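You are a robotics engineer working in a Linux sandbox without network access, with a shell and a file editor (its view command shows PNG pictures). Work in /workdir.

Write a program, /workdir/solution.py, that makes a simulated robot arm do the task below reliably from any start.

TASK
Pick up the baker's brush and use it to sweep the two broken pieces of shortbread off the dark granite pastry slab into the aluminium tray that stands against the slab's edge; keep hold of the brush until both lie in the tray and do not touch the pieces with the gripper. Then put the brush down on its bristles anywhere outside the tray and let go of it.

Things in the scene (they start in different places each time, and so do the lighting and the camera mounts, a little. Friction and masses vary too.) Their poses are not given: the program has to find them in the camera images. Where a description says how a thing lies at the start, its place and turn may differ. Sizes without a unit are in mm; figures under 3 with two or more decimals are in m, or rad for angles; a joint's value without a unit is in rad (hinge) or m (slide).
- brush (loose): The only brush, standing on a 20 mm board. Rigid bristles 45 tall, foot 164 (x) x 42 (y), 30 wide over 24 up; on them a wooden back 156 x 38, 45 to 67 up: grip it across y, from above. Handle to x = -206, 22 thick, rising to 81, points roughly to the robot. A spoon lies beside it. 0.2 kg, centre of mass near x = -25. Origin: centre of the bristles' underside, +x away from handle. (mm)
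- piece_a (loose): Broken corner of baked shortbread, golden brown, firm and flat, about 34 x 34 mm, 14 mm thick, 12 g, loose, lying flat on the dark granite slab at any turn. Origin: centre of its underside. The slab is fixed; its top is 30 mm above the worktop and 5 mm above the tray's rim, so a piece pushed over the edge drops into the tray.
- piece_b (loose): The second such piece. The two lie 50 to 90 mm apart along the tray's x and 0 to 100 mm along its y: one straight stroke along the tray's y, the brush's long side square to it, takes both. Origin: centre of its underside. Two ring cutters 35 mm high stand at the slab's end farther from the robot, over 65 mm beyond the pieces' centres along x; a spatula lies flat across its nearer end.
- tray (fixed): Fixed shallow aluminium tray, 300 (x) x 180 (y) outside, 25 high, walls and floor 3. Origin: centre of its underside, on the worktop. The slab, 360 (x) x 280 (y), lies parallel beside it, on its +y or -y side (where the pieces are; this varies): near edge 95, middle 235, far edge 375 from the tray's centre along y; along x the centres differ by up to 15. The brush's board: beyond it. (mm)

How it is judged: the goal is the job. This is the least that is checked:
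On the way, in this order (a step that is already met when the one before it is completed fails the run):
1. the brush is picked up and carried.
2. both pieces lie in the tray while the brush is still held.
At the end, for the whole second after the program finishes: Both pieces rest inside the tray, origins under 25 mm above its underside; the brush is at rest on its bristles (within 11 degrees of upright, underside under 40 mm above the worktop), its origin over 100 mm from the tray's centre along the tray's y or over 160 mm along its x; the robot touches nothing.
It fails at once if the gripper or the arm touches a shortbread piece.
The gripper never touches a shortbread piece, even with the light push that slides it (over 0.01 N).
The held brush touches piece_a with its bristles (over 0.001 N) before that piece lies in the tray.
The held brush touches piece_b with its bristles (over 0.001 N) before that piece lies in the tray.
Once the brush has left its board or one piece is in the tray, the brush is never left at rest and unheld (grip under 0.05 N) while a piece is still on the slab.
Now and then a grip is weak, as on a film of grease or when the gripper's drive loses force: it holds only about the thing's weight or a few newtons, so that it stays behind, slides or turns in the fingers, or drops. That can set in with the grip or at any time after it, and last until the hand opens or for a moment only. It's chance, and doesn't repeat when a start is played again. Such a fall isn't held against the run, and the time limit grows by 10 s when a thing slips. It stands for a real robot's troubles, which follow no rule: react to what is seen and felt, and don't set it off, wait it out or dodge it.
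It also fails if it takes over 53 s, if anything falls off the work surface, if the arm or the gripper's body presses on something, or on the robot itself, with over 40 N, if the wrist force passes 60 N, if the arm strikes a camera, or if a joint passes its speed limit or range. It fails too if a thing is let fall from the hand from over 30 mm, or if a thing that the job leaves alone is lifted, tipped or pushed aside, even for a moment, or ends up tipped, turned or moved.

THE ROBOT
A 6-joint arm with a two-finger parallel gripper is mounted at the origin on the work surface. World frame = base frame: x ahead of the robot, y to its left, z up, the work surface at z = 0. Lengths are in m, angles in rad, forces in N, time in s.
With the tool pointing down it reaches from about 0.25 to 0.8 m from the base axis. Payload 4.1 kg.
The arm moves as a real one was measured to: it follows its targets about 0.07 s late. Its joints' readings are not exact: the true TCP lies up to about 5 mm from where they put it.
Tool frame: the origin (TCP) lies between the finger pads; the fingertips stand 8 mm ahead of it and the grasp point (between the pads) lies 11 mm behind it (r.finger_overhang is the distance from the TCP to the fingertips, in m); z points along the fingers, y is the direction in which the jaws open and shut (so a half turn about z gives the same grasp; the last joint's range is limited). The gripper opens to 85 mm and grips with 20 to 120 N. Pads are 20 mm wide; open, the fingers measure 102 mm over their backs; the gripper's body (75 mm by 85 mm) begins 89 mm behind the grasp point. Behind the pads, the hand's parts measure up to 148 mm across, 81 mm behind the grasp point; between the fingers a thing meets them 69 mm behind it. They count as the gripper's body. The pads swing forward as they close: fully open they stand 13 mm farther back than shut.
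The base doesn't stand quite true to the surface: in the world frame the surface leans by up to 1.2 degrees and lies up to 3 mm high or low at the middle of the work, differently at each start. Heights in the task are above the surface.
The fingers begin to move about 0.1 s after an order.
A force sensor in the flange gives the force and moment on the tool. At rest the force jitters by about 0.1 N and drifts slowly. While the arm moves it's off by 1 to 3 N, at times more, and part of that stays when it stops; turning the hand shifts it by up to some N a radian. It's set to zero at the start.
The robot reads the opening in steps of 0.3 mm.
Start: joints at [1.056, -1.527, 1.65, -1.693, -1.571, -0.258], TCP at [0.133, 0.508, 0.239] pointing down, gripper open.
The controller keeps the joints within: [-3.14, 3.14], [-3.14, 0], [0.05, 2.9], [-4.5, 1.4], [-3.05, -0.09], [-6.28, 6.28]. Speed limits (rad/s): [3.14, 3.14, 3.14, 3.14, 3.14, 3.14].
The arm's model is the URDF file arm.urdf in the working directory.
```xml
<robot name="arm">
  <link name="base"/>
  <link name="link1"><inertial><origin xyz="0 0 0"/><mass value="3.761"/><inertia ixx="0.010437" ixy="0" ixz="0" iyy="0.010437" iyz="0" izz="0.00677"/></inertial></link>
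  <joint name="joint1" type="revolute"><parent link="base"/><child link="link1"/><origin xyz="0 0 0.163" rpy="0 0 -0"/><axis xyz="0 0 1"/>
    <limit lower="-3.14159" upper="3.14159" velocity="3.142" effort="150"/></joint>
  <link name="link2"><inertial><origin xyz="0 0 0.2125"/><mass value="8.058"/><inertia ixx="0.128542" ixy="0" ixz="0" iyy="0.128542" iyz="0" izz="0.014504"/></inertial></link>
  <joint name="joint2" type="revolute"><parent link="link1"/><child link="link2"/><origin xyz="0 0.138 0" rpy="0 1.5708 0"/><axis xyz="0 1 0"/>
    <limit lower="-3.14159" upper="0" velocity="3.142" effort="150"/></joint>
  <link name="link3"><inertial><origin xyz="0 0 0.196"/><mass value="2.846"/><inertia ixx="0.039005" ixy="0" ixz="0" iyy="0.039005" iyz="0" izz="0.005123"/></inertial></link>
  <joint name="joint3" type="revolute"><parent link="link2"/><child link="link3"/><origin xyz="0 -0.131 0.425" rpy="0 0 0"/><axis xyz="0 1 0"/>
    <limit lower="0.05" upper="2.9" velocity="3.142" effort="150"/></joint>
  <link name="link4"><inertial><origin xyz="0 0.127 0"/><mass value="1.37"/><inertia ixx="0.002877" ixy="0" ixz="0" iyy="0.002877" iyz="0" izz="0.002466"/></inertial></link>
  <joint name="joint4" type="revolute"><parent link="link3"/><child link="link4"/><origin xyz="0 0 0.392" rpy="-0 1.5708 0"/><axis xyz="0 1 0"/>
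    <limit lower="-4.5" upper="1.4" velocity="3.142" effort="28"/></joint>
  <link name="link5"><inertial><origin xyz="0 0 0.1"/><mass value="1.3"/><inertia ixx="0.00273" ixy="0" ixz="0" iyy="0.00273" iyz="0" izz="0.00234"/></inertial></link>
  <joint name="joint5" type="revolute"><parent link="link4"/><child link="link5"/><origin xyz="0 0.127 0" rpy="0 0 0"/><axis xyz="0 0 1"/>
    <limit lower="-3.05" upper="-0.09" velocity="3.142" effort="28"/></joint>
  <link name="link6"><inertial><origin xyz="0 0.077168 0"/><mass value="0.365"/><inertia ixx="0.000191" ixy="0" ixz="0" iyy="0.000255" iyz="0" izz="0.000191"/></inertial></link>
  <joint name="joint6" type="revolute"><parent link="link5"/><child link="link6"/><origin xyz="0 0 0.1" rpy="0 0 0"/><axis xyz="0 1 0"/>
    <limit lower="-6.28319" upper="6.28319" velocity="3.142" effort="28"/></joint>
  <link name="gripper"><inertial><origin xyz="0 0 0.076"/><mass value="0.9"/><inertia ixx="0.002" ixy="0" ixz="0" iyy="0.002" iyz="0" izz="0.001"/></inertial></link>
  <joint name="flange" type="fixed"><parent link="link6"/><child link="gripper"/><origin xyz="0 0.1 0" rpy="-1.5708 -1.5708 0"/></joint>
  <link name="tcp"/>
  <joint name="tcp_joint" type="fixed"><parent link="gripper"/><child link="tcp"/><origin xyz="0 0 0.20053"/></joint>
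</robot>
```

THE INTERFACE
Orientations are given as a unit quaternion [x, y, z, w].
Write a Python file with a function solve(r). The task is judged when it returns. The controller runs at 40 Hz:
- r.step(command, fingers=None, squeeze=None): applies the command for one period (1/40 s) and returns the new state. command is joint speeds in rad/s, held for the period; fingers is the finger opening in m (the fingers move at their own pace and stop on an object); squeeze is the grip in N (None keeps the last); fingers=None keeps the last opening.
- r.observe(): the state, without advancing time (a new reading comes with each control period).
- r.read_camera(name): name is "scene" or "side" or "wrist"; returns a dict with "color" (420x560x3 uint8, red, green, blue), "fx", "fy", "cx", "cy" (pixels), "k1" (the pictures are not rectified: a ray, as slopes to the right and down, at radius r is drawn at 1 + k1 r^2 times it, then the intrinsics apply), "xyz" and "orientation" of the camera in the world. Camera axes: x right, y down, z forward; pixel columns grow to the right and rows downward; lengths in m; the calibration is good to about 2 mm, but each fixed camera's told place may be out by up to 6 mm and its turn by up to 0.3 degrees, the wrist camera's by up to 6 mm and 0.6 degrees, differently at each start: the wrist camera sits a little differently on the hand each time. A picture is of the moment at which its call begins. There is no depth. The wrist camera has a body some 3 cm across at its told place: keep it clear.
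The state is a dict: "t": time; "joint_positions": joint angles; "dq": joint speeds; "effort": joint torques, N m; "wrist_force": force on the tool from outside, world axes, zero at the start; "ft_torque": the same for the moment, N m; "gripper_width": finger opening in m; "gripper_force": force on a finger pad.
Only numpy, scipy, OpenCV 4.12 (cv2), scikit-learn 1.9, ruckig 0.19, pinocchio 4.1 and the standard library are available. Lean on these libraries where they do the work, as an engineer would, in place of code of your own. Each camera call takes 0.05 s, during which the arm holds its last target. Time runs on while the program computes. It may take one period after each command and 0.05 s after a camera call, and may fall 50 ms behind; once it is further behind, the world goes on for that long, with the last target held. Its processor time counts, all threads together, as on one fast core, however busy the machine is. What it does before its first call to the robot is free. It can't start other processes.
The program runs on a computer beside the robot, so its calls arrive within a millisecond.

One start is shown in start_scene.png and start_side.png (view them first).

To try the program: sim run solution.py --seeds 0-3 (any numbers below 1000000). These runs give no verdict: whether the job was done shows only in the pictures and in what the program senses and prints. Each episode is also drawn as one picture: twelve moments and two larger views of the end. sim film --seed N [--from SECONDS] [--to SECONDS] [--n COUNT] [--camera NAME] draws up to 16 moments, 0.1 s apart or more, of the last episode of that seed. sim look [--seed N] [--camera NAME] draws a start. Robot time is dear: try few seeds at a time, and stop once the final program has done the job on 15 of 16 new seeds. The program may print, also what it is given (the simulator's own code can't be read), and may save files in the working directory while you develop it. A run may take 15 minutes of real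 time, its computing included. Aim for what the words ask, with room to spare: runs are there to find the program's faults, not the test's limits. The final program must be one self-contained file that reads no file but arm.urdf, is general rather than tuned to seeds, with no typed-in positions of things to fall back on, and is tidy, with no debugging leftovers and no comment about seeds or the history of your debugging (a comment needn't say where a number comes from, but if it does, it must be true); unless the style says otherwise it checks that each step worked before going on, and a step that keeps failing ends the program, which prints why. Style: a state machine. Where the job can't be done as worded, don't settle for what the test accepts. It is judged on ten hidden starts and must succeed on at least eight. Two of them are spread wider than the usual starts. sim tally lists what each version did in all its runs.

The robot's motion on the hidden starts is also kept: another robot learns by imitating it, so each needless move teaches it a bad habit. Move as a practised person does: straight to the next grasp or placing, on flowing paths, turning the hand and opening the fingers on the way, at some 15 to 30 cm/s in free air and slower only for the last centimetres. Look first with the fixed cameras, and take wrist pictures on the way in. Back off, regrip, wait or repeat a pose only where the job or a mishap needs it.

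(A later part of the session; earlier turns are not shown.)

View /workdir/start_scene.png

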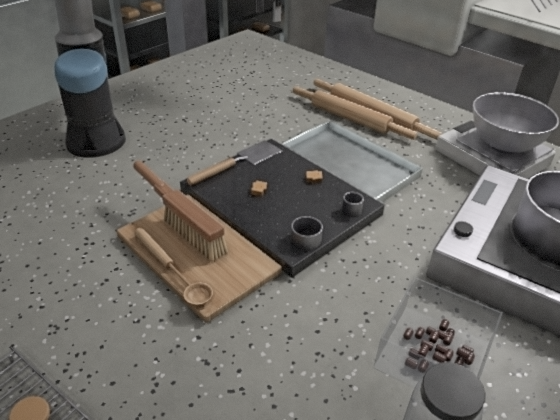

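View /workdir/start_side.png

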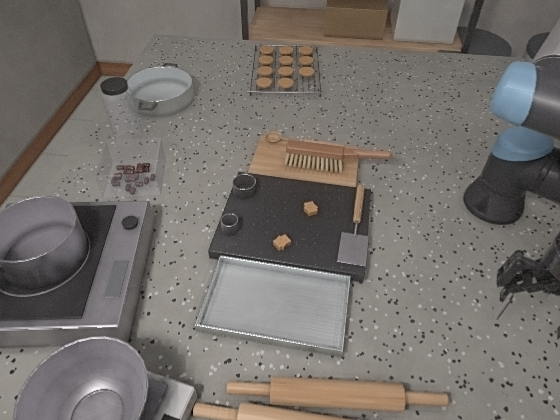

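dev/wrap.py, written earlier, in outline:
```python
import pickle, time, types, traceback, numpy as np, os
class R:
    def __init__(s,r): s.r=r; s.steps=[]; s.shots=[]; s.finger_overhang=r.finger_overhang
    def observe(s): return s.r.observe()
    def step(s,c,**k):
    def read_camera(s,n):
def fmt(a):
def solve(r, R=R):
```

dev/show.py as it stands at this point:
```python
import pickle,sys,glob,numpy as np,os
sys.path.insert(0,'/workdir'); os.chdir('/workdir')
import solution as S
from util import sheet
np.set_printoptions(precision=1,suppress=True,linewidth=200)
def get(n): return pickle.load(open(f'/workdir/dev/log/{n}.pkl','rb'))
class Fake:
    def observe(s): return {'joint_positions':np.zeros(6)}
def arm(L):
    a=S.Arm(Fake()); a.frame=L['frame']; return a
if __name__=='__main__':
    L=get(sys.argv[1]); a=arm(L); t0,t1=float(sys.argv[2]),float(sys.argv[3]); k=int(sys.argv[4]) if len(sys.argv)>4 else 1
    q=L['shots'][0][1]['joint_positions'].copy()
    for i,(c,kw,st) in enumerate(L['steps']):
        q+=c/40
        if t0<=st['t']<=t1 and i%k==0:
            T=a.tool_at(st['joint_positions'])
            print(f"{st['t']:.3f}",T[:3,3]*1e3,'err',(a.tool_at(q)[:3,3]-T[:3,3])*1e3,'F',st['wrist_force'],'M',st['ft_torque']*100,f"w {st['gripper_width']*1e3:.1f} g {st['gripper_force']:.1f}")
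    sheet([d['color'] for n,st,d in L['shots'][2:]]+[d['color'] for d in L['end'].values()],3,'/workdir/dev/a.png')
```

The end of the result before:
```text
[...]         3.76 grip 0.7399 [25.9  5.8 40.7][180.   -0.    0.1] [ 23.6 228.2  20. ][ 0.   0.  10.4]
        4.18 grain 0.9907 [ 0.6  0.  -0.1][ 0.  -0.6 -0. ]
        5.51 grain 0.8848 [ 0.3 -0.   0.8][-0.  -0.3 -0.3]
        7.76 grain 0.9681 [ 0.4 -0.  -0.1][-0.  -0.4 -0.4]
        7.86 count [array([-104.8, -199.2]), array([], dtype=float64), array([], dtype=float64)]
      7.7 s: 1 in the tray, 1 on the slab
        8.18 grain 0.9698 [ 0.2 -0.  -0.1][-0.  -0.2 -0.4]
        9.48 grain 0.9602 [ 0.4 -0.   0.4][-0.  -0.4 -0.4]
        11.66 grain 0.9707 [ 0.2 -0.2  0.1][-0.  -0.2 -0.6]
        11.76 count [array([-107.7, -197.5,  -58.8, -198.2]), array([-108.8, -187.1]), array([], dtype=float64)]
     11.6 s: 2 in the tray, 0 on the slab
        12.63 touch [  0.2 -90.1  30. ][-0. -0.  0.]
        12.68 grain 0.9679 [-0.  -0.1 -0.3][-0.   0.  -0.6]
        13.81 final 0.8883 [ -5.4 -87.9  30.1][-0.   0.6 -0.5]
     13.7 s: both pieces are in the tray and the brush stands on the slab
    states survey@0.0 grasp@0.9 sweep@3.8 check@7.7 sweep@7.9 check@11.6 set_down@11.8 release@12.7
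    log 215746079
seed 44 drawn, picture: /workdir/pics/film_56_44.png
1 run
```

```bash
cd /workdir/dev; cat > cmp.py <<'E'
from show import *
import cv2
# per log: start/end plan views (bystanders), and wrist shots
rows=[]
for n in sys.argv[1:]:
    L=get(n); g=S.Grid((-0.22,0.22),(-0.28,0.28),0.00133); row=[]
    for c in ('scene','side'):
        d0=[d for m,st,d in L['shots'] if m==c][0]
        a,b=[S.View(d,*L['cams'][c]).plan(g,0.036).mean(2) for d in (d0,L['end'][c])]
        row.append(np.clip(np.dstack([a,b,b])*1.3,0,255).astype(np.uint8)[::-1][:420])
    w=[d['color'] for m,st,d in L['shots'] if m=='wrist']
    row+=[w[2],w[-1]]
    r=np.hstack(row).copy(); cv2.putText(r,n,(5,20),0,0.6,(255,255,0)); rows.append(r)
sheet(rows,1,'/workdir/dev/a.png')
E
python cmp.py 215670536 215695721 215718063 215746079; cd ..; sim film --seed 4 --from 4.4 --to 7.4 --n 12 --camera wrist
```

View /workdir/dev/a.png

```text
picture: /workdir/pics/part_0_4.png
```

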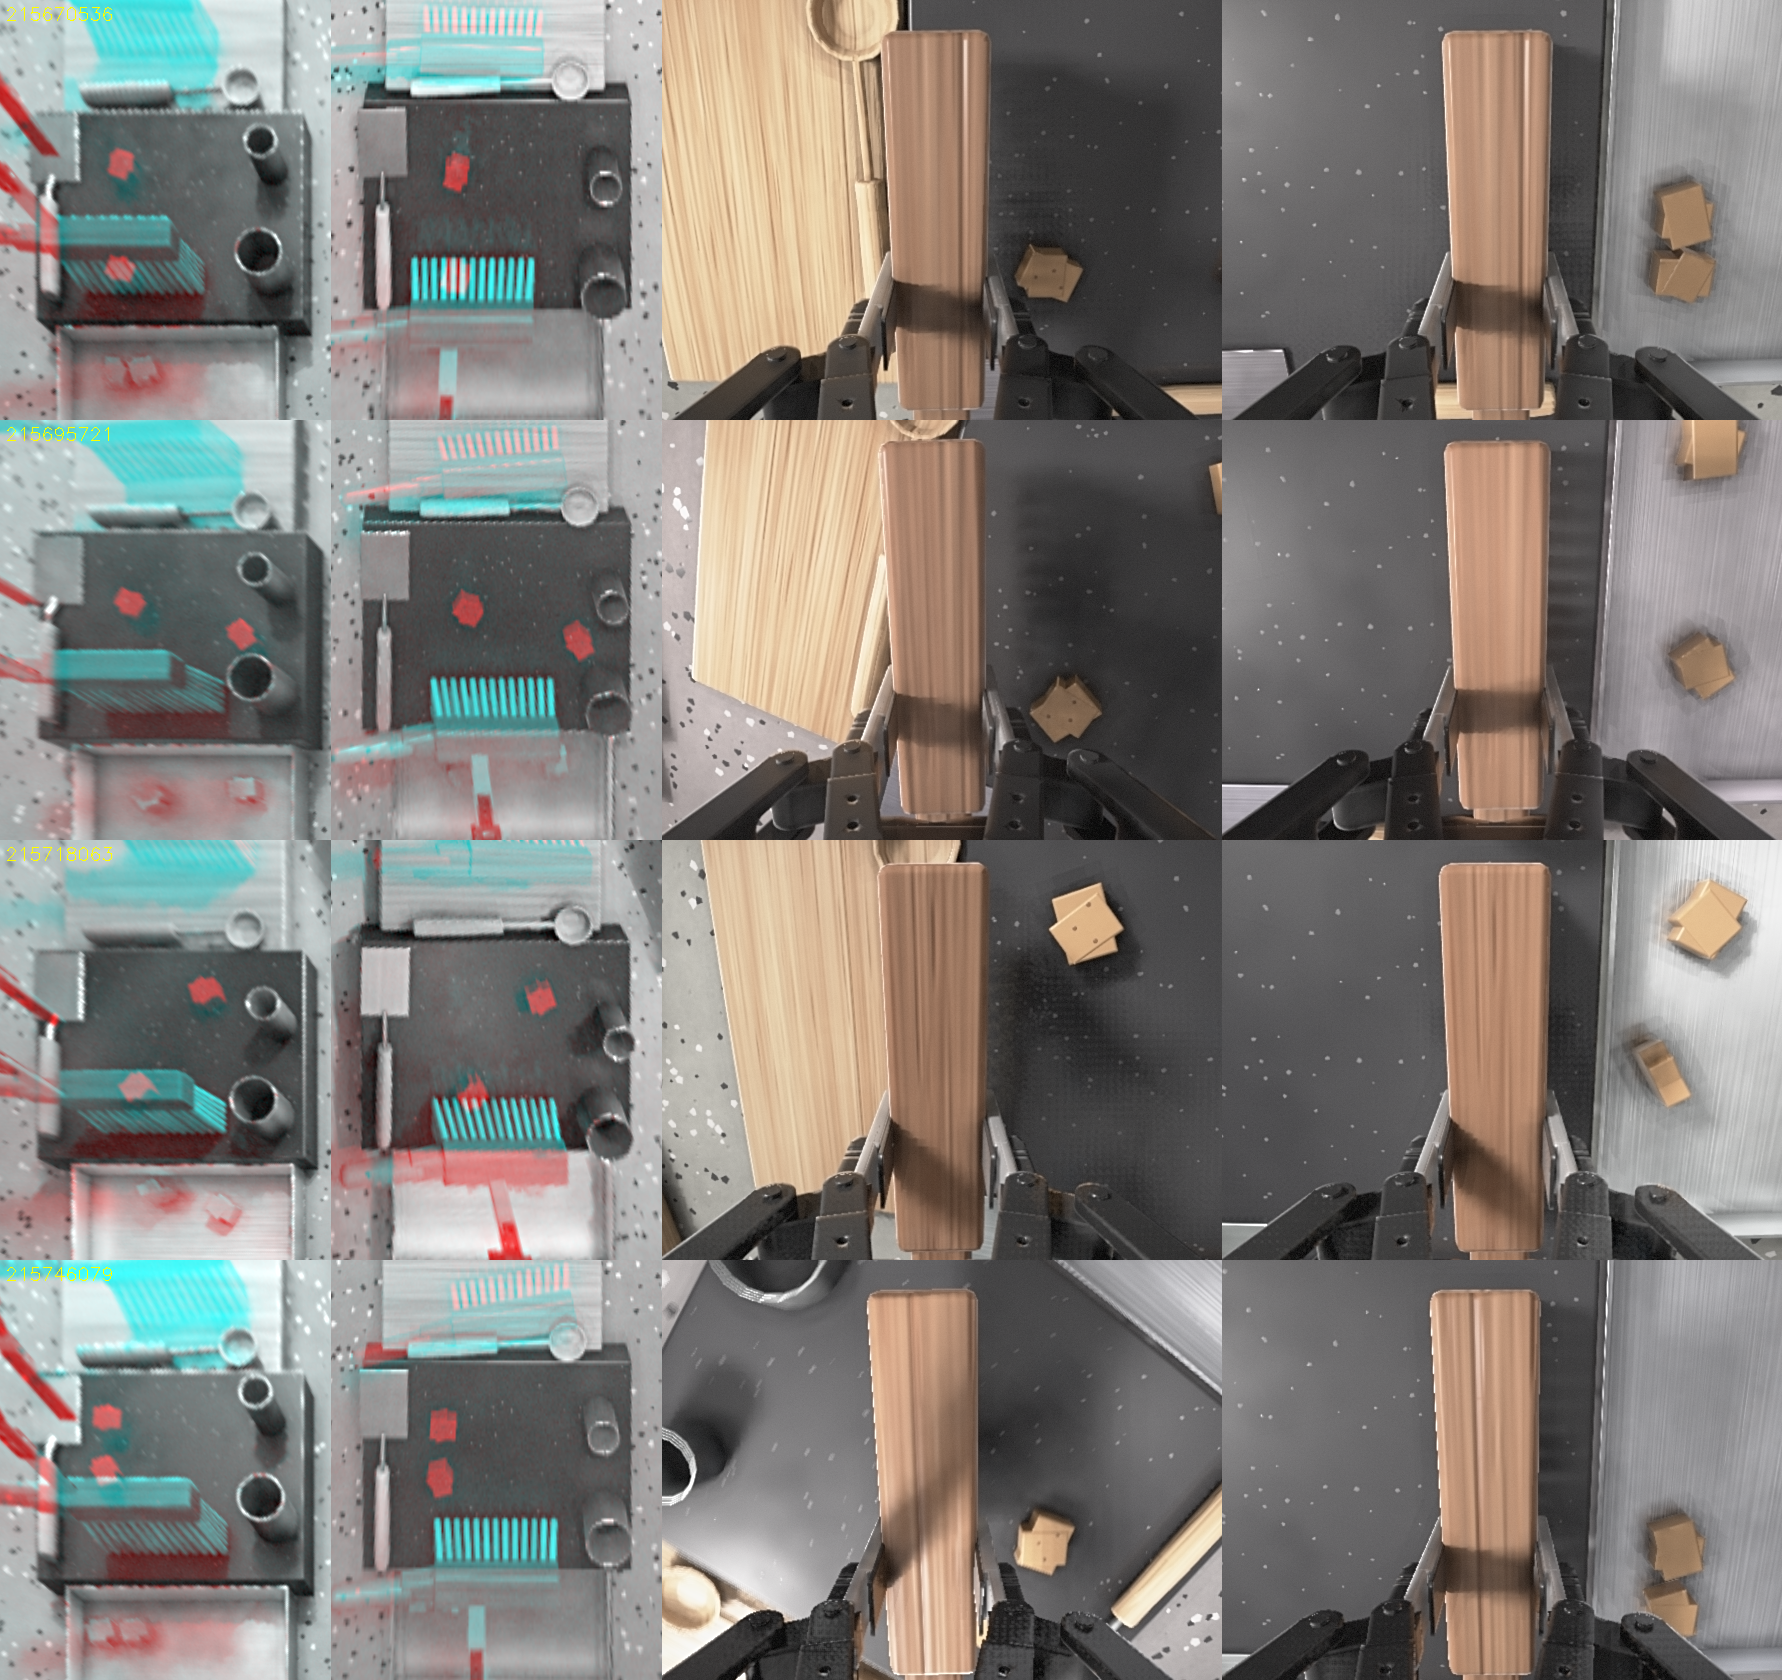

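View /workdir/pics/part_0_4.png

```bash
cd /workdir/dev; python show.py 215695721 3.0 8.6 2 | cut -c1-140
```

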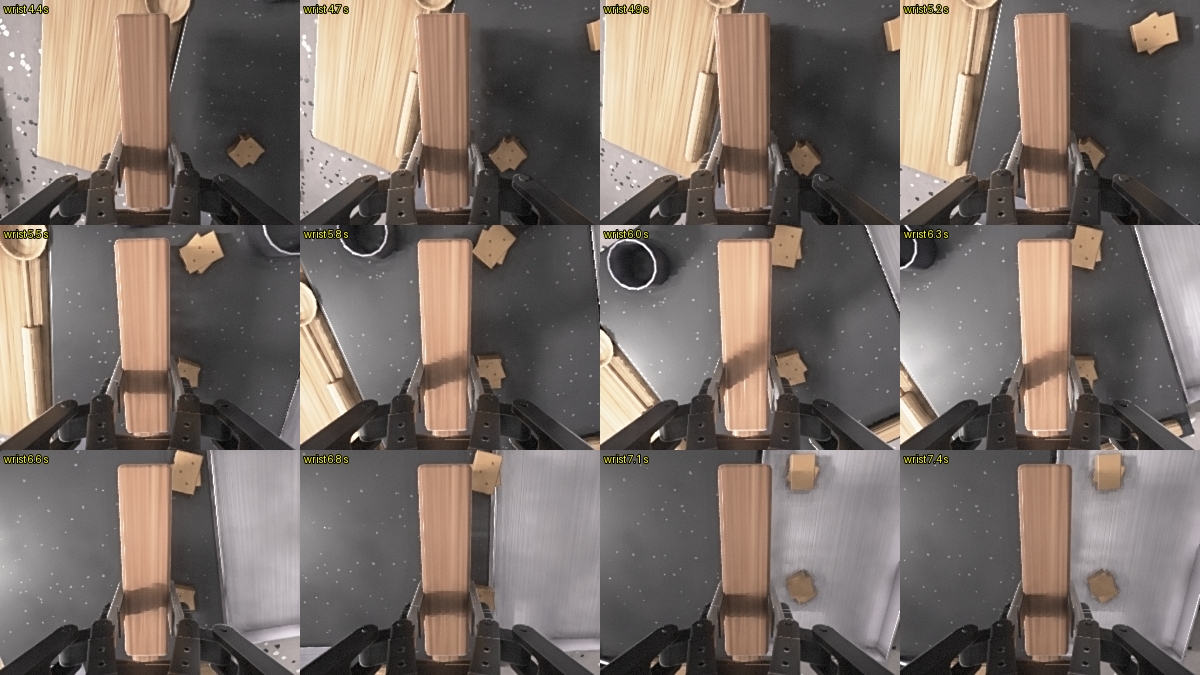

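```text
3.042 [-21.1 234.3  59.9] err [0.  0.  0.1] F [0.5 3.5 0. ] M [10.4 -4.8 -2.9] w 75.0 g 0.0
3.092 [-21.1 234.3  60. ] err [0. 0. 0.] F [0.4 3.4 0.2] M [10.3 -4.5 -3.7] w 75.0 g 0.0
3.142 [-21.1 234.3  60. ] err [0. 0. 0.] F [0.7 3.4 0.1] M [10.2 -5.5 -3.4] w 69.1 g 0.0
3.192 [-21.1 234.3  60. ] err [-0.  0.  0.] F [0.6 3.5 0.1] M [10.8 -4.5 -3.3] w 61.5 g 0.0
3.242 [-21.1 234.3  60. ] err [ 0. -0.  0.] F [0.7 3.6 0.1] M [10.7 -4.8 -3.8] w 54.0 g 0.0
3.292 [-21.1 234.4  60.1] err [-0.  -0.1 -0.1] F [-0.2  4.3  0.6] M [20.1  5.6 -4.1] w 46.7 g 0.0
3.342 [-21.1 234.4  60.1] err [-0.  -0.1 -0.1] F [1.  5.4 1.6] M [50.7 -6.8 -3.1] w 39.2 g 0.4
3.542 [-20.7 234.6  60.7] err [-0.4 -0.3 -0.6] F [0.9 4.3 7.3] M [22.5  6.5 -3.3] w 35.2 g 70.7
3.592 [-20.7 234.6  60.7] err [-0.3 -0.3  0. ] F [2.6 4.8 3.6] M [ 41.  -36.7  -3.1] w 35.2 g 70.4
3.642 [-21.  234.3  61. ] err [-0.  -0.   2.3] F [ 1.3  4.6 -3.8] M [11.2 -6.6 -3.6] w 35.2 g 69.8
3.692 [-21.4 234.1  62.6] err [0.4 0.2 5.6] F [ 0.2  3.4 -3.9] M [10.3 -3.2 -3.3] w 35.2 g 69.8
3.742 [-21.4 234.1  66.8] err [0.5 0.3 8.2] F [ 0.7  3.7 -3.6] M [11.  -3.2 -4. ] w 35.2 g 69.8
3.792 [-21.3 234.2  73. ] err [0.4 0.2 9.5] F [ 0.7  4.2 -3. ] M [12.1 -5.  -3.7] w 35.2 g 69.8
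3.842 [-21.1 234.3  80.3] err [ 0.3 -0.2  9.6] F [ 0.3  4.1 -1.8] M [15.  -6.3 -3.3] w 35.2 g 69.8
3.942 [-20.5 233.8  92.8] err [-0.2 -1.4  4.4] F [ 1.   4.  -0.8] M [ 21.3 -21.   -3.8] w 35.2 g 69.8
3.992 [-20.9 232.4  96.3] err [ 0.3 -4.1  7.7] F [ 0.6  4.5 -5. ] M [35.9 -5.7 -4.7] w 35.2 g 69.8
4.042 [-21.  228.9 102. ] err [ 0.5 -8.   7.9] F [ 0.3  5.2 -4.4] M [43.7 -7.  -4.7] w 35.2 g 69.8
4.092 [-20.8 222.5 108.1] err [  0.4 -11.8   6.4] F [ 1.3  6.3 -2.8] M [41.  -9.6 -5. ] w 35.2 g 69.8
4.142 [-20.5 213.2 113.1] err [  0.4 -14.2   4.5] F [ 0.6  4.5 -2.5] M [24.5 -9.4 -5.1] w 35.2 g 69.8
4.192 [-20.3 201.9 116.7] err [  0.4 -15.1   2.9] F [ 0.7  2.6 -2.1] M [ 6.  -6.5 -4.2] w 35.2 g 69.8
4.242 [-20.1 189.7 118.9] err [  0.4 -15.4   1.6] F [ 0.8  2.3 -3.2] M [-8.6 -6.3 -3.3] w 35.2 g 69.8
4.292 [-19.8 177.2 120.2] err [  0.4 -15.3   0.6] F [ 0.7  3.2 -4.3] M [-17.9  -5.6  -3.7] w 35.2 g 69.8
4.342 [-19.5 164.7 120.6] err [  0.4 -15.3  -0.3] F [ 0.4  3.3 -3. ] M [-23.7  -6.8  -3. ] w 35.2 g 69.8
4.392 [-19.2 152.2 120.2] err [  0.5 -15.1  -1.3] F [ 0.1  3.1 -2.3] M [-29.7  -7.8  -3.9] w 35.2 g 69.8
4.442 [-18.8 139.8 119.1] err [  0.5 -14.8  -2.4] F [ 0.7  1.7 -2. ] M [-39.9  -7.8  -3.1] w 35.2 g 69.8
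4.492 [-18.4 127.8 117. ] err [  0.4 -13.7  -3.7] F [ 0.2  2.8 -2.3] M [-50.1  -9.5  -2. ] w 35.2 g 69.8
4.542 [-18.  116.6 113.9] err [  0.3 -11.6  -5.1] F [ 0.6  2.7 -2.6] M [-65.2  -7.8  -1.9] w 35.2 g 69.8
4.592 [-17.6 107.2 109.7] err [ 0.2 -8.3 -6.4] F [ 0.5  1.8 -1.8] M [-79.7  -7.4  -0.1] w 35.2 g 69.8
4.642 [-17.3 100.3 104.4] err [-0.  -4.8 -7.2] F [ 0.9  0.4 -1.9] M [-86.6  -9.2   0.1] w 35.2 g 69.8
4.742 [-17.4  94.9  96.4] err [ 0.2 -1.  -5.1] F [1.  3.  0.6] M [-49.2 -11.9  -3. ] w 35.2 g 69.8
4.792 [-17.   93.9  92.4] err [ 0.1 -1.4 -5.7] F [0.9 1.5 0.1] M [-60.6 -16.7  -2.8] w 35.2 g 69.8
4.842 [-17.   92.5  87.8] err [ 1.  -2.9 -4. ] F [ 0.7  3.9 -1.5] M [-54.4 -11.4  -1.9] w 35.2 g 69.8
4.892 [-16.5  89.9  84.5] err [ 2.  -5.2 -2. ] F [ 0.7  4.6 -2.5] M [-49.3 -10.8  -2.7] w 35.2 g 69.8
4.942 [-15.1  85.5  82.6] err [ 2.5 -7.  -0.6] F [-0.5  3.2 -2.9] M [-55.6 -11.6  -1.9] w 35.2 g 69.8
4.992 [-13.3  79.7  81.7] err [ 2.7 -7.4 -0.1] F [ 0.5  2.5 -2.9] M [-61.9 -14.3  -2.1] w 35.2 g 69.8
5.042 [-11.2  73.5  81.3] err [ 2.5 -7.3 -0.1] F [ 0.7  2.5 -2.4] M [-64.1 -12.5  -2.3] w 35.2 g 69.9
5.092 [-9.3 67.4 81. ] err [ 2.4 -7.2 -0.3] F [ 0.3  4.4 -1.9] M [-49.5 -12.1  -3.3] w 35.2 g 69.9
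5.142 [-7.4 61.4 80.6] err [ 2.4 -7.2 -0.4] F [ 0.5  4.4 -2.2] M [-40.7 -10.8  -3.5] w 35.2 g 69.9
5.192 [-5.5 55.4 80.1] err [ 2.4 -7.3 -0.5] F [-0.   3.  -2.3] M [-34.9 -10.   -2.3] w 35.2 g 69.9
5.242 [-3.6 49.4 79.6] err [ 2.5 -7.2 -0.5] F [ 1.1  3.5 -2.9] M [-28.3  -7.4  -2.6] w 35.2 g 69.9
5.292 [-1.7 43.6 79. ] err [ 2.6 -6.5 -0.5] F [ 0.4  3.5 -1.6] M [-24.6  -7.3  -2.2] w 35.2 g 69.9
5.342 [ 0.3 38.5 78.4] err [ 2.6 -4.8 -0.5] F [-0.7  2.4 -2.4] M [-24.7  -5.1  -0.9] w 35.2 g 69.9
5.392 [ 2.3 34.7 78. ] err [ 2.6 -2.7 -0.3] F [-0.7  2.7 -2. ] M [-19.7  -3.2  -0.7] w 35.2 g 69.9
5.442 [ 4.2 32.6 77.6] err [ 2.5 -1.1 -0.2] F [-0.6  3.3 -2.6] M [-11.5  -3.6  -2.1] w 35.2 g 69.9
5.492 [ 6.1 31.7 77.3] err [ 2.5 -0.3 -0.1] F [ 0.9  3.3 -2.9] M [-5.  -4.2 -2.6] w 35.2 g 69.9
5.542 [ 7.9 31.5 77.1] err [ 2.5 -0.2 -0.1] F [ 0.3  3.6 -3.6] M [ 0.8 -2.8 -3.2] w 35.2 g 70.0
5.592 [ 9.8 31.2 76.9] err [ 2.5 -0.3 -0.1] F [ 1.3  4.6 -2. ] M [ 7.2 -3.5 -1.1] w 35.2 g 70.0
5.642 [11.6 31.  76.7] err [ 2.5 -0.5 -0.1] F [ 1.2  5.2 -2.1] M [  3.3  -5.2 -21.4] w 35.2 g 69.4
5.692 [13.5 30.5 76.5] err [ 2.4 -0.7 -0. ] F [ 1.7  3.7 -1.7] M [ 9.4 -6.7 -4.2] w 35.2 g 69.3
5.742 [15.3 30.  76.3] err [ 2.4 -1.   0. ] F [ 2.5  3.6 -0.7] M [12.4 -7.5 -5.8] w 37.2 g 21.3
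5.792 [17.1 29.2 76.2] err [ 2.3 -1.2  0.1] F [ 1.2  4.4 -1.1] M [13.8 -5.9 -4. ] w 34.5 g 77.0
5.842 [18.8 28.2 76.1] err [ 2.2 -1.4  0.1] F [ 0.9  4.4 -2.1] M [12.7 -8.5 -3.5] w 34.5 g 77.1
5.892 [20.5 27.1 76.1] err [ 2.  -1.6  0.1] F [ 1.1  4.  -2.4] M [15.8 -9.2 -5.1] w 34.5 g 77.1
5.942 [22.  25.8 76. ] err [ 1.4 -2.2  0.1] F [ 2.1  4.3 -2.9] M [ 19.4 -14.8  -5.6] w 34.5 g 77.1
5.992 [22.9 23.9 76. ] err [-0.4 -3.6  0.2] F [ 3.   5.  -2.3] M [ 25.2 -26.1  -8.2] w 34.5 g 77.1
6.042 [22.3 20.9 75.9] err [-2.8 -5.5  0.2] F [ 4.   5.3 -2.8] M [ 26.1 -32.7  -8.7] w 34.5 g 77.1
6.092 [20.  16.3 75.9] err [-4.9 -7.2  0.2] F [ 3.7  5.7 -2.5] M [ 24.8 -30.1  -8.1] w 34.5 g 77.1
6.142 [15.9 10.5 75.9] err [-5.8 -8.1  0.2] F [ 3.5  5.  -3.7] M [ 20.  -21.2  -7. ] w 34.5 g 77.1
6.192 [11.2  3.9 75.9] err [-5.8 -8.5  0.2] F [ 1.4  5.5 -2.1] M [ 18.1 -11.3  -6.7] w 34.5 g 77.1
6.242 [ 6.4 -3.  75.9] err [-5.5 -8.8  0.2] F [ 1.4  4.8 -2.1] M [18.3 -9.1 -6.1] w 34.5 g 77.1
6.292 [  1.8 -10.1  76. ] err [-5.1 -9.   0.2] F [ 1.   4.5 -1.8] M [16.5 -8.2 -4.7] w 34.5 g 77.1
6.342 [ -2.4 -17.4  76. ] err [-4.8 -9.2  0.1] F [ 0.8  4.8 -3.1] M [16.1 -7.4 -4.7] w 34.5 g 77.1
6.392 [ -6.4 -24.9  76. ] err [-4.4 -9.4  0.1] F [ 2.3  4.  -2.5] M [15.9 -6.5 -4.2] w 34.5 g 77.1
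6.442 [-10.1 -32.5  76. ] err [-4.  -9.5  0.1] F [ 1.5  4.7 -3.4] M [17.3 -6.  -5.8] w 34.5 g 77.1
6.492 [-13.5 -40.2  76. ] err [-3.7 -9.7  0.1] F [ 1.4  4.9 -2.4] M [16.5 -5.9 -5. ] w 34.5 g 77.1
6.542 [-16.5 -48.1  76. ] err [-3.3 -9.8  0.1] F [ 2.5  4.9 -2.5] M [14.6 -5.  -3.8] w 34.5 g 77.1
6.592 [-19.3 -56.1  76. ] err [ -2.9 -10.    0.1] F [ 0.4  4.4 -2.8] M [14.7 -5.7 -4. ] w 34.5 g 77.1
6.642 [-21.8 -64.1  76. ] err [ -2.5 -10.1   0.1] F [ 1.1  4.1 -2.1] M [14.1 -3.4 -4.5] w 34.5 g 77.1
6.692 [-23.9 -72.3  76. ] err [ -2.1 -10.2   0.1] F [ 1.1  3.8 -2.9] M [13.7 -5.8 -4.4] w 34.5 g 77.1
6.742 [-25.7 -80.6  76. ] err [ -1.7 -10.3   0.1] F [ 0.2  5.2 -2.5] M [13.8 -3.6 -4.3] w 34.5 g 77.1
6.792 [-27.2 -88.9  76. ] err [ -1.3 -10.3   0.1] F [-0.   4.6 -4. ] M [13.1 -2.8 -3.3] w 34.5 g 77.1
6.842 [-28.3 -97.2  76. ] err [ -0.7 -10.2   0.1] F [ 1.3  4.3 -2.7] M [11.3 -2.3 -2.4] w 34.5 g 77.1
6.892 [ -28.9 -105.4   76.1] err [-0.1 -9.9  0.1] F [ 1.   4.9 -1.8] M [11.5 -1.2 -2.1] w 34.5 g 77.1
6.942 [ -29.1 -113.4   76.1] err [ 0.4 -9.6  0.1] F [ 1.3  4.9 -1.3] M [ 9.1 -2.2 -3.1] w 34.5 g 77.1
6.992 [ -28.8 -121.1   76.1] err [ 0.7 -9.1  0.1] F [ 2.1  4.  -1.9] M [ 7.8 -2.3 -3.6] w 34.5 g 77.1
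7.042 [ -28.3 -128.4   76.1] err [ 0.7 -7.9  0.1] F [ 0.6  3.2 -2.1] M [ 0.6 -1.8 -2.7] w 34.5 g 77.2
7.092 [ -27.8 -134.7   76. ] err [ 0.6 -5.5  0.1] F [ 0.4  2.3 -2.7] M [-8.6 -3.2 -3.9] w 34.5 g 77.1
7.142 [ -27.4 -139.    76. ] err [ 0.3 -2.7  0.1] F [ 1.1  2.4 -2.6] M [-11.9  -4.1  -3. ] w 34.5 g 77.1
7.192 [ -27.3 -141.2   76. ] err [ 0.2 -0.8  0.1] F [ 0.9  2.7 -2.4] M [-5.8 -5.2 -2.3] w 34.5 g 77.1
7.242 [ -27.2 -141.9   76. ] err [ 0.1 -0.1  0.2] F [ 0.8  3.6 -2.1] M [ 4.7 -5.6 -2.9] w 34.5 g 77.1
7.292 [ -27.2 -142.    76. ] err [0.1 0.1 0.2] F [ 1.1  3.8 -2.2] M [10.6 -6.2 -3.4] w 34.5 g 77.1
7.492 [ -27.2 -142.    76. ] err [0.1 0.  0.1] F [ 1.1  4.  -2.4] M [10.1 -6.1 -4.3] w 34.5 g 77.1
7.542 [ -27.2 -141.8   76. ] err [0.1 0.6 0.2] F [ 1.1  3.6 -2.3] M [ 5.5 -5.6 -3.8] w 34.5 g 77.1
7.592 [ -27.3 -141.2   76. ] err [0.  2.6 0.3] F [ 0.2  2.8 -2.2] M [-3.9 -3.  -2.9] w 34.5 g 77.1
7.642 [ -27.4 -138.9   76.1] err [-0.1  5.4  0.4] F [ 0.1  3.3 -1.9] M [-12.5  -1.2  -2.7] w 34.5 g 77.1
7.692 [ -27.6 -134.5   76.3] err [-0.2  8.   0.5] F [ 1.   2.7 -1.5] M [-10.3  -3.2  -2.1] w 34.5 g 77.1
7.742 [ -27.8 -128.1   76.6] err [-0.3  9.2  0.5] F [ 1.   2.6 -2. ] M [-0.5 -4.1 -2.8] w 34.5 g 77.1
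7.792 [ -28.2 -120.7   76.9] err [-0.3  9.5  0.5] F [ 2.   3.  -2.1] M [ 8.1 -6.6 -2.9] w 34.5 g 77.1
7.842 [ -28.5 -113.    77.2] err [-0.3  9.6  0.5] F [ 0.9  3.5 -2.4] M [ 9.5 -6.7 -2.8] w 34.5 g 77.1
7.892 [ -28.9 -105.3   77.5] err [-0.3  9.3  0.6] F [ 1.9  4.1 -2.5] M [12.1 -7.1 -3. ] w 34.5 g 77.0
7.942 [-29.2 -97.8  77.8] err [-0.2  8.   0.5] F [ 0.8  5.5 -2.6] M [20.2 -9.2 -4.3] w 34.5 g 77.0
7.992 [-29.5 -91.5  78.1] err [-0.1  5.4  0.4] F [ 1.   6.3 -2.7] M [ 31.5 -12.   -4.4] w 34.5 g 77.0
8.042 [-29.7 -87.1  78.3] err [0.  2.6 0.2] F [ 1.1  5.2 -2.4] M [ 32.1 -11.9  -4.4] w 34.5 g 77.0
8.092 [-29.8 -85.   78.4] err [0.1 0.7 0.1] F [ 0.7  4.1 -2.8] M [24.4 -9.8 -4.3] w 34.5 g 77.0
8.142 [-29.8 -84.3  78.4] err [ 0.1 -0.  -0.1] F [ 1.   3.7 -2.2] M [14.8 -8.8 -3.5] w 34.5 g 77.0
8.192 [-29.8 -84.2  78.2] err [ 0.1 -0.1 -0.7] F [ 1.   3.7 -2.2] M [10.9 -7.7 -3.8] w 34.5 g 77.0
8.242 [-29.8 -84.2  77.6] err [ 0.1 -0.1 -1. ] F [ 1.3  4.  -2.1] M [10.9 -9.  -3.7] w 34.5 g 77.0
8.292 [-29.8 -84.2  76.7] err [ 0.1 -0.  -1.1] F [ 0.8  3.9 -2. ] M [10.1 -8.  -4.1] w 34.5 g 77.0
8.342 [-29.8 -84.3  75.7] err [ 0.1 -0.  -1.1] F [ 0.5  4.1 -2.2] M [ 9.5 -8.4 -3.9] w 34.5 g 77.0
8.392 [-29.8 -84.3  74.7] err [ 0.1 -0.  -1.1] F [ 0.2  4.3 -0.4] M [ 11.3 -11.5  -3.1] w 34.5 g 77.1
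8.442 [-29.6 -84.3  73.9] err [-0.1  0.   0.3] F [-0.9  4.4 14.7] M [22.7 25.2 -4.9] w 34.5 g 78.7
8.542 [-29.5 -84.3  74.3] err [-0.2  0.  -0.1] F [ 1.2  4.  -0.2] M [  5.2 -43.9  -4. ] w 34.5 g 77.2
8.592 [-29.6 -84.3  74.3] err [-0.2  0.  -0.1] F [ 1.3  3.7 -0.6] M [  4.2 -44.1  -3.9] w 34.5 g 77.2
```

```bash
cd /workdir/dev; cat > t8.py <<'E'
from show import *
import cv2
from wrap import fmt
B=[]
for n in sys.argv[1:]:
    L=get(n); a=arm(L); ev={e[1]:e for e in L['ev'][::-1]}
    sh=L['shots']; fx=[(m,st,d) for m,st,d in sh if m!='wrist']
    for (pair,T,free) in ((fx[2:4],ev['sweep'][3],S.FLAT),(fx[-2:],ev['release'][3],S.FLAT)):
        vs=[S.View(d,*L['cams'][m]) for m,st,d in pair]
        T=S.at_height(T,0.02 if pair[0] is fx[2] else 0.03)
        T2,s_=S.fit_brush(vs,T,free,(6,4,3,2)); print(n,fmt(T),fmt(T2),[fmt(S.inv(T2)@S.fit_brush([v],T2,[0],(4,3,2))[0]) for v in vs])
        for v in vs:
            c=v.project(S.apply(T2,[-0.06,0,0.05])); im=cv2.resize(cv2.getRectSubPix(v.shot['color'],(150,110),tuple(map(float,c))),None,fx=3.5,fy=3.5,interpolation=cv2.INTER_CUBIC)
            for p in v.project(S.apply(T2,S.outline(v,S.BRUSH_WOOD,T2,3)[0])): cv2.circle(im,tuple(np.round((p-c+[75,55])*3.5-0.5).astype(int)),1,(0,255,0),-1)
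            B.append(im)
sheet(B,4,'/workdir/dev/a.png')
E
python t8.py 215718063 215746079 215670536 215497957
```

View /workdir/dev/a.png

```text
215718063 [ 32.9 277.9  20. ][ 0.   0.  -4.1] [ 32.1 278.   20. ][ 0.   0.  -4.1] ['[-5. -0.  0.][ 0.  0. -0.]', '[0.6 0.  0. ][ 0.  0. -0.]']
215718063 [  0.4 -90.1  30. ][-0.  -0.1  0. ] [ -6.  -86.9  30. ][-0.  -0.1 -0.1] ['[-1.4  0.   0. ][ 0. -0.  0.]', '[2.3 0.  0. ][ 0. -0.  0.]']
215746079 [ 23.6 228.2  20. ][ 0.   0.  10.4] [ 23.4 228.3  20. ][ 0.   0.  10.3] ['[1.4 0.  0. ][ 0.  0. -0.]', '[-0.3  0.   0. ][ 0.  0. -0.]']
215746079 [  0.2 -90.1  30. ][-0. -0.  0.] [ -3.7 -88.   30. ][-0.  -0.  -0.7] ['[-1.2  0.   0. ][-0. -0. -0.]', '[1.7 0.  0. ][-0. -0. -0.]']
215670536 [-18.1 239.3  20. ][ 0.   0.  -2.3] [-17.  239.3  20. ][ 0.   0.  -2.3] ['[4.3 0.  0. ][0. 0. 0.]', '[-1.3  0.   0. ][0. 0. 0.]']
215670536 [-29.8 -90.2  30. ][-0. -0.  0.] [-32.  -86.5  30. ][-0.  -0.  -0.3] ['[-2.7  0.   0. ][-0.  0.  0.]', '[ 0.7 -0.   0. ][-0.  0.  0.]']
215497957 [ -19.3 -222.8   20. ][ 0.   0.  12.8] [ -19.  -222.7   20. ][ 0.   0.  12.8] ['[-5.1  0.   0. ][0. 0. 0.]', '[-0.3  0.   0. ][0. 0. 0.]']
215497957 [ 0.2 90.  30. ][ 0. -0. -0.] [-0.5 86.2 30. ][ 0.  -0.   0.3] ['[ 6.3 -0.   0. ][-0. -0. -0.]', '[0. 0. 0.][-0. -0. -0.]']
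```

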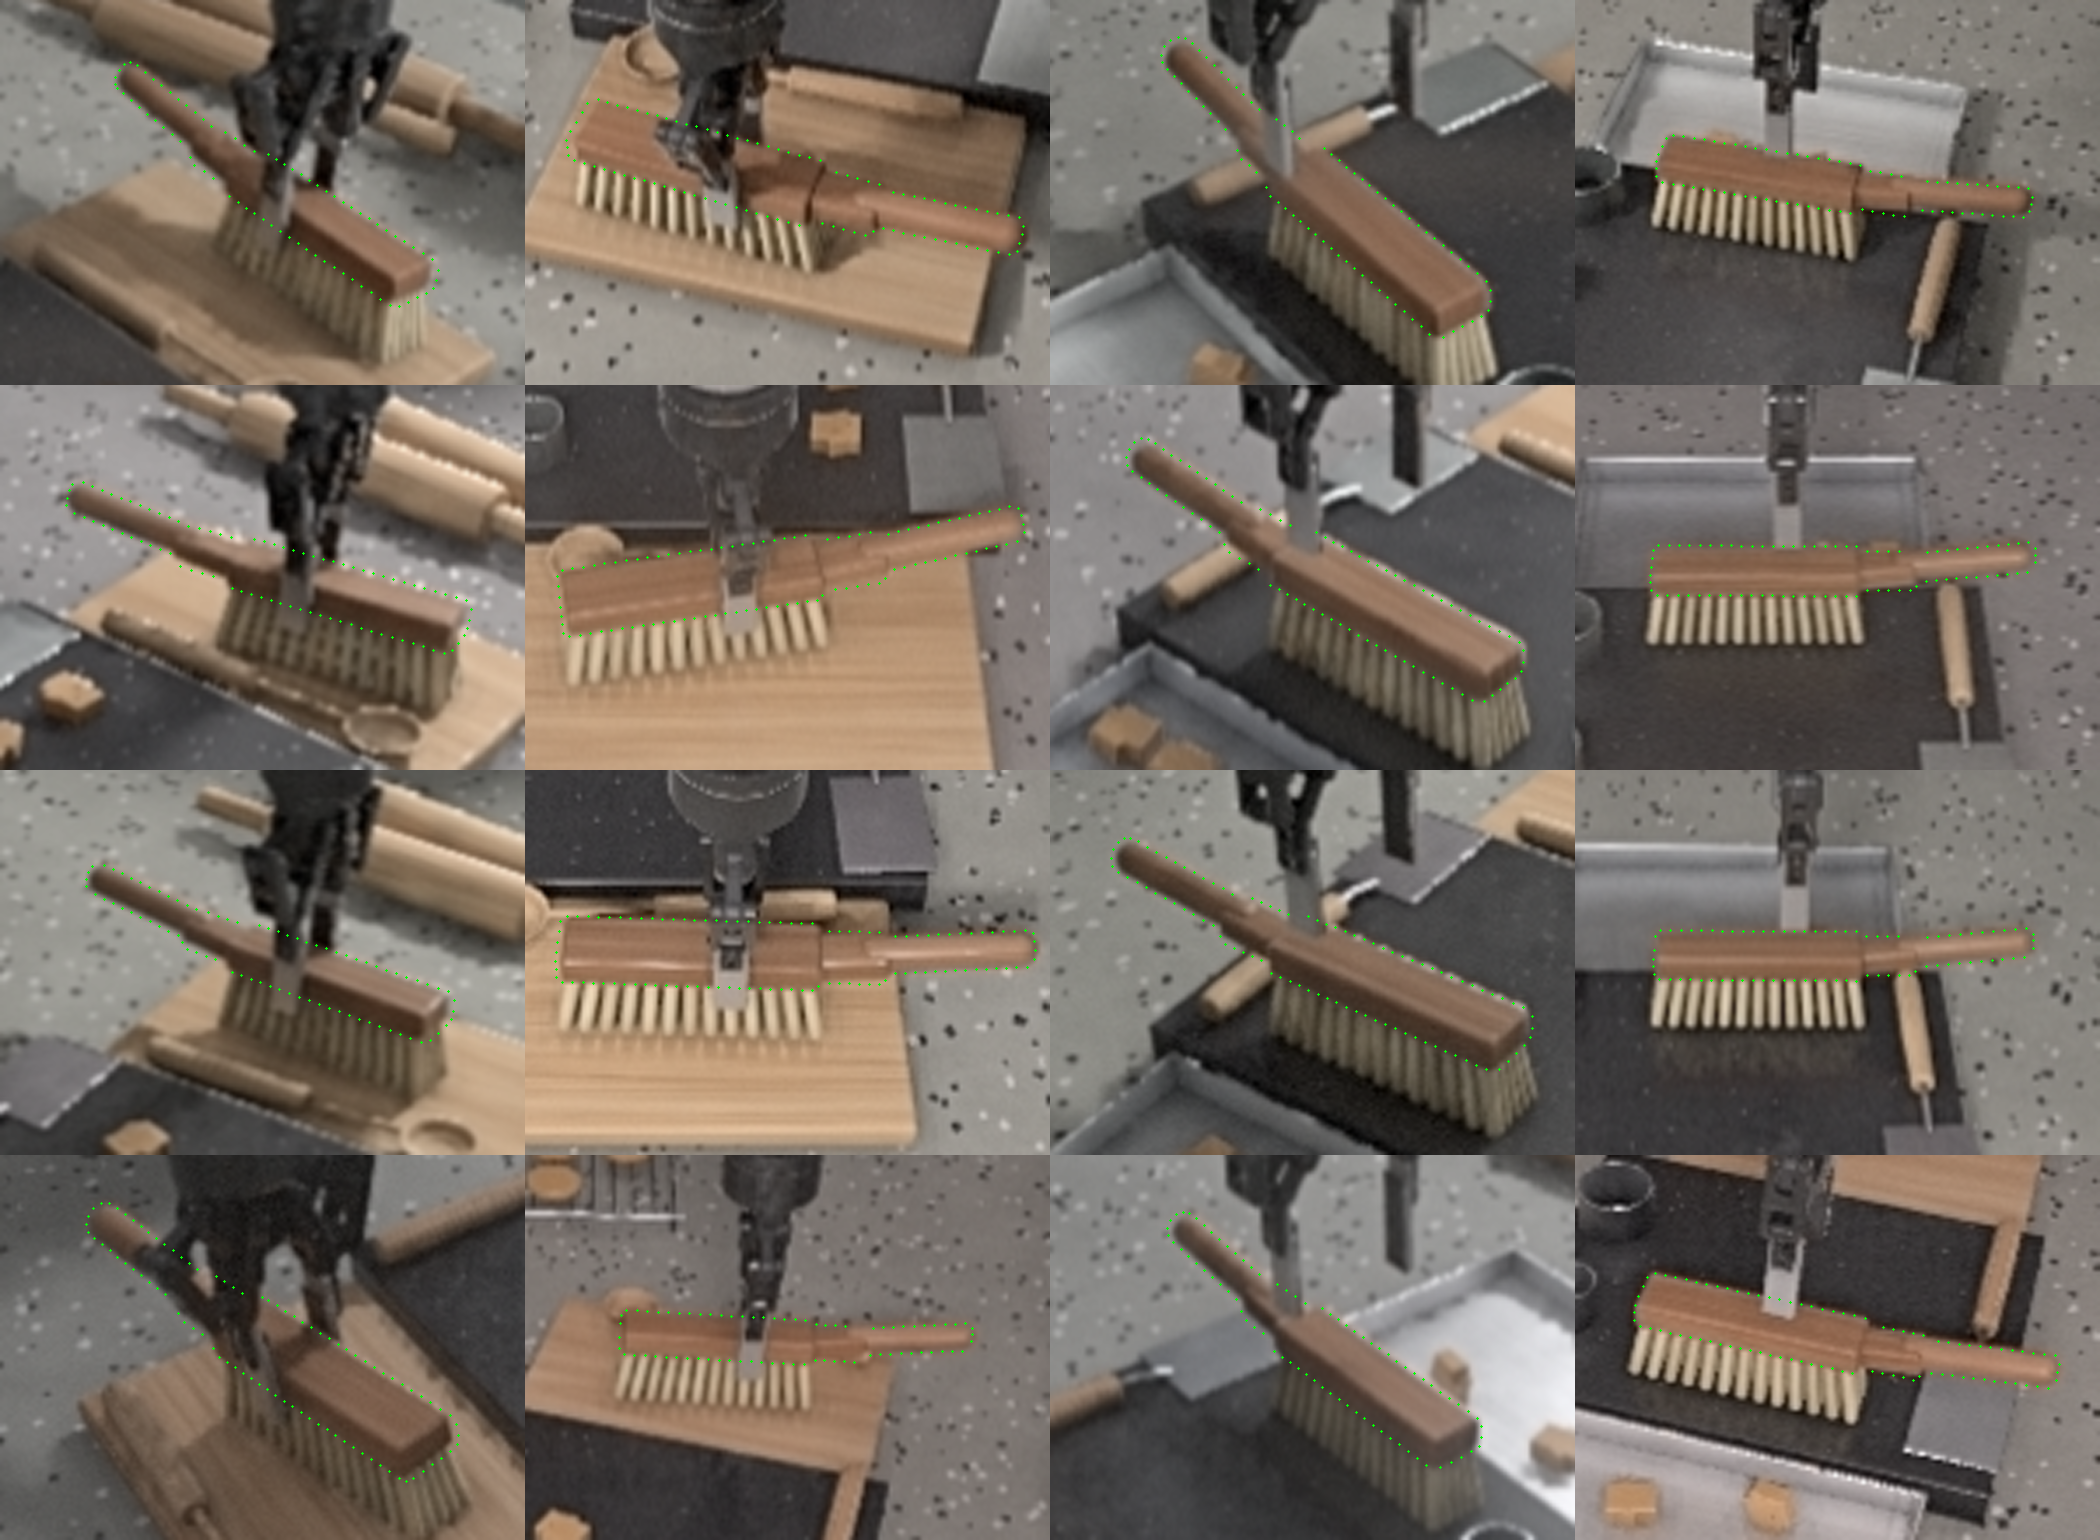

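```bash
cd /workdir/dev; cat > t9.py <<'E'
from show import *
from wrap import fmt
def comb(v,T,pitch):
    face=np.sign(S.apply(S.inv(T),v.T[:3,3])[1])
    g=S.Grid((-0.09,0.09),(0.006,0.022),0.001)
    P=np.dstack([g.x,np.full_like(g.x,face*0.018),g.y])
    b=S.brightness(v.sample(v.project(S.apply(T,P)))).mean(0); x=g.x[0]
    w=np.cos(np.clip(x/0.085,-1,1)*np.pi/2)**0.5
    b=b-S.cv2.GaussianBlur(b[None],(0,0),8)[0]
    c=(w*b*np.exp(2j*np.pi*x/pitch)).sum()/w.sum()
    return abs(c),np.angle(c)*pitch/2/np.pi
for n in sys.argv[1:]:
    L=get(n); a=arm(L); ev={e[1]:e for e in L['ev'][::-1]}
    fx=[(m,st,d) for m,st,d in L['shots'] if m!='wrist']; out=[]
    for (pair,T,z) in ((fx[2:4],ev['sweep'][3],0.02),(fx[-2:],ev['release'][3],0.03)):
        vs=[S.View(d,*L['cams'][m]) for m,st,d in pair]
        T2,s_=S.fit_brush(vs,S.at_height(T,z),S.FLAT,(6,4,3,2)) if z==0.03 else (T,0)
        ps=np.arange(0.011,0.015,0.0001); best=max(ps,key=lambda p:comb(vs[1],T2,p)[0])
        A,dx=comb(vs[1],T2,0.0127)
        print(n,f'pitch {best*1e3:.1f} amp {A:.3f} dx {dx*1e3:.1f}','scene',np.array(comb(vs[0],T2,0.0127))*1e3); out.append((T2[0,3]+dx-T[0,3])*1e3)
    print('   drift',round(out[1]-out[0],1),'grip y',round(ev['sweep'][2][1,3]*1e3,1),L['side'])
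E
python t9.py 215718063 215746079 215670536 215695721 215497957
```

```text
215718063 pitch 12.7 amp 0.251 dx -1.7 scene [40.2 -4.6]
215718063 pitch 12.7 amp 0.283 dx 2.1 scene [34.  -1.8]
   drift -2.6 grip y 2.4 -1
215746079 pitch 12.7 amp 0.152 dx -1.3 scene [78.5 -2. ]
215746079 pitch 12.7 amp 0.257 dx 1.7 scene [61.5  1.5]
   drift -0.8 grip y 5.8 -1
215670536 pitch 12.6 amp 0.182 dx -0.6 scene [68.3 -1.6]
215670536 pitch 12.7 amp 0.299 dx -0.1 scene [64.  -1.8]
   drift -1.7 grip y 1.6 -1
215695721 pitch 12.6 amp 0.146 dx 0.4 scene [53.7 -1.1]
215695721 pitch 12.7 amp 0.246 dx 0.4 scene [40.7 -0. ]
   drift -2.2 grip y 5.5 -1
215497957 pitch 12.7 amp 0.158 dx -1.9 scene [54.5 -3.5]
215497957 pitch 12.7 amp 0.218 dx 0.1 scene [41.8 -0.1]
   drift 1.2 grip y 0.9 1
```

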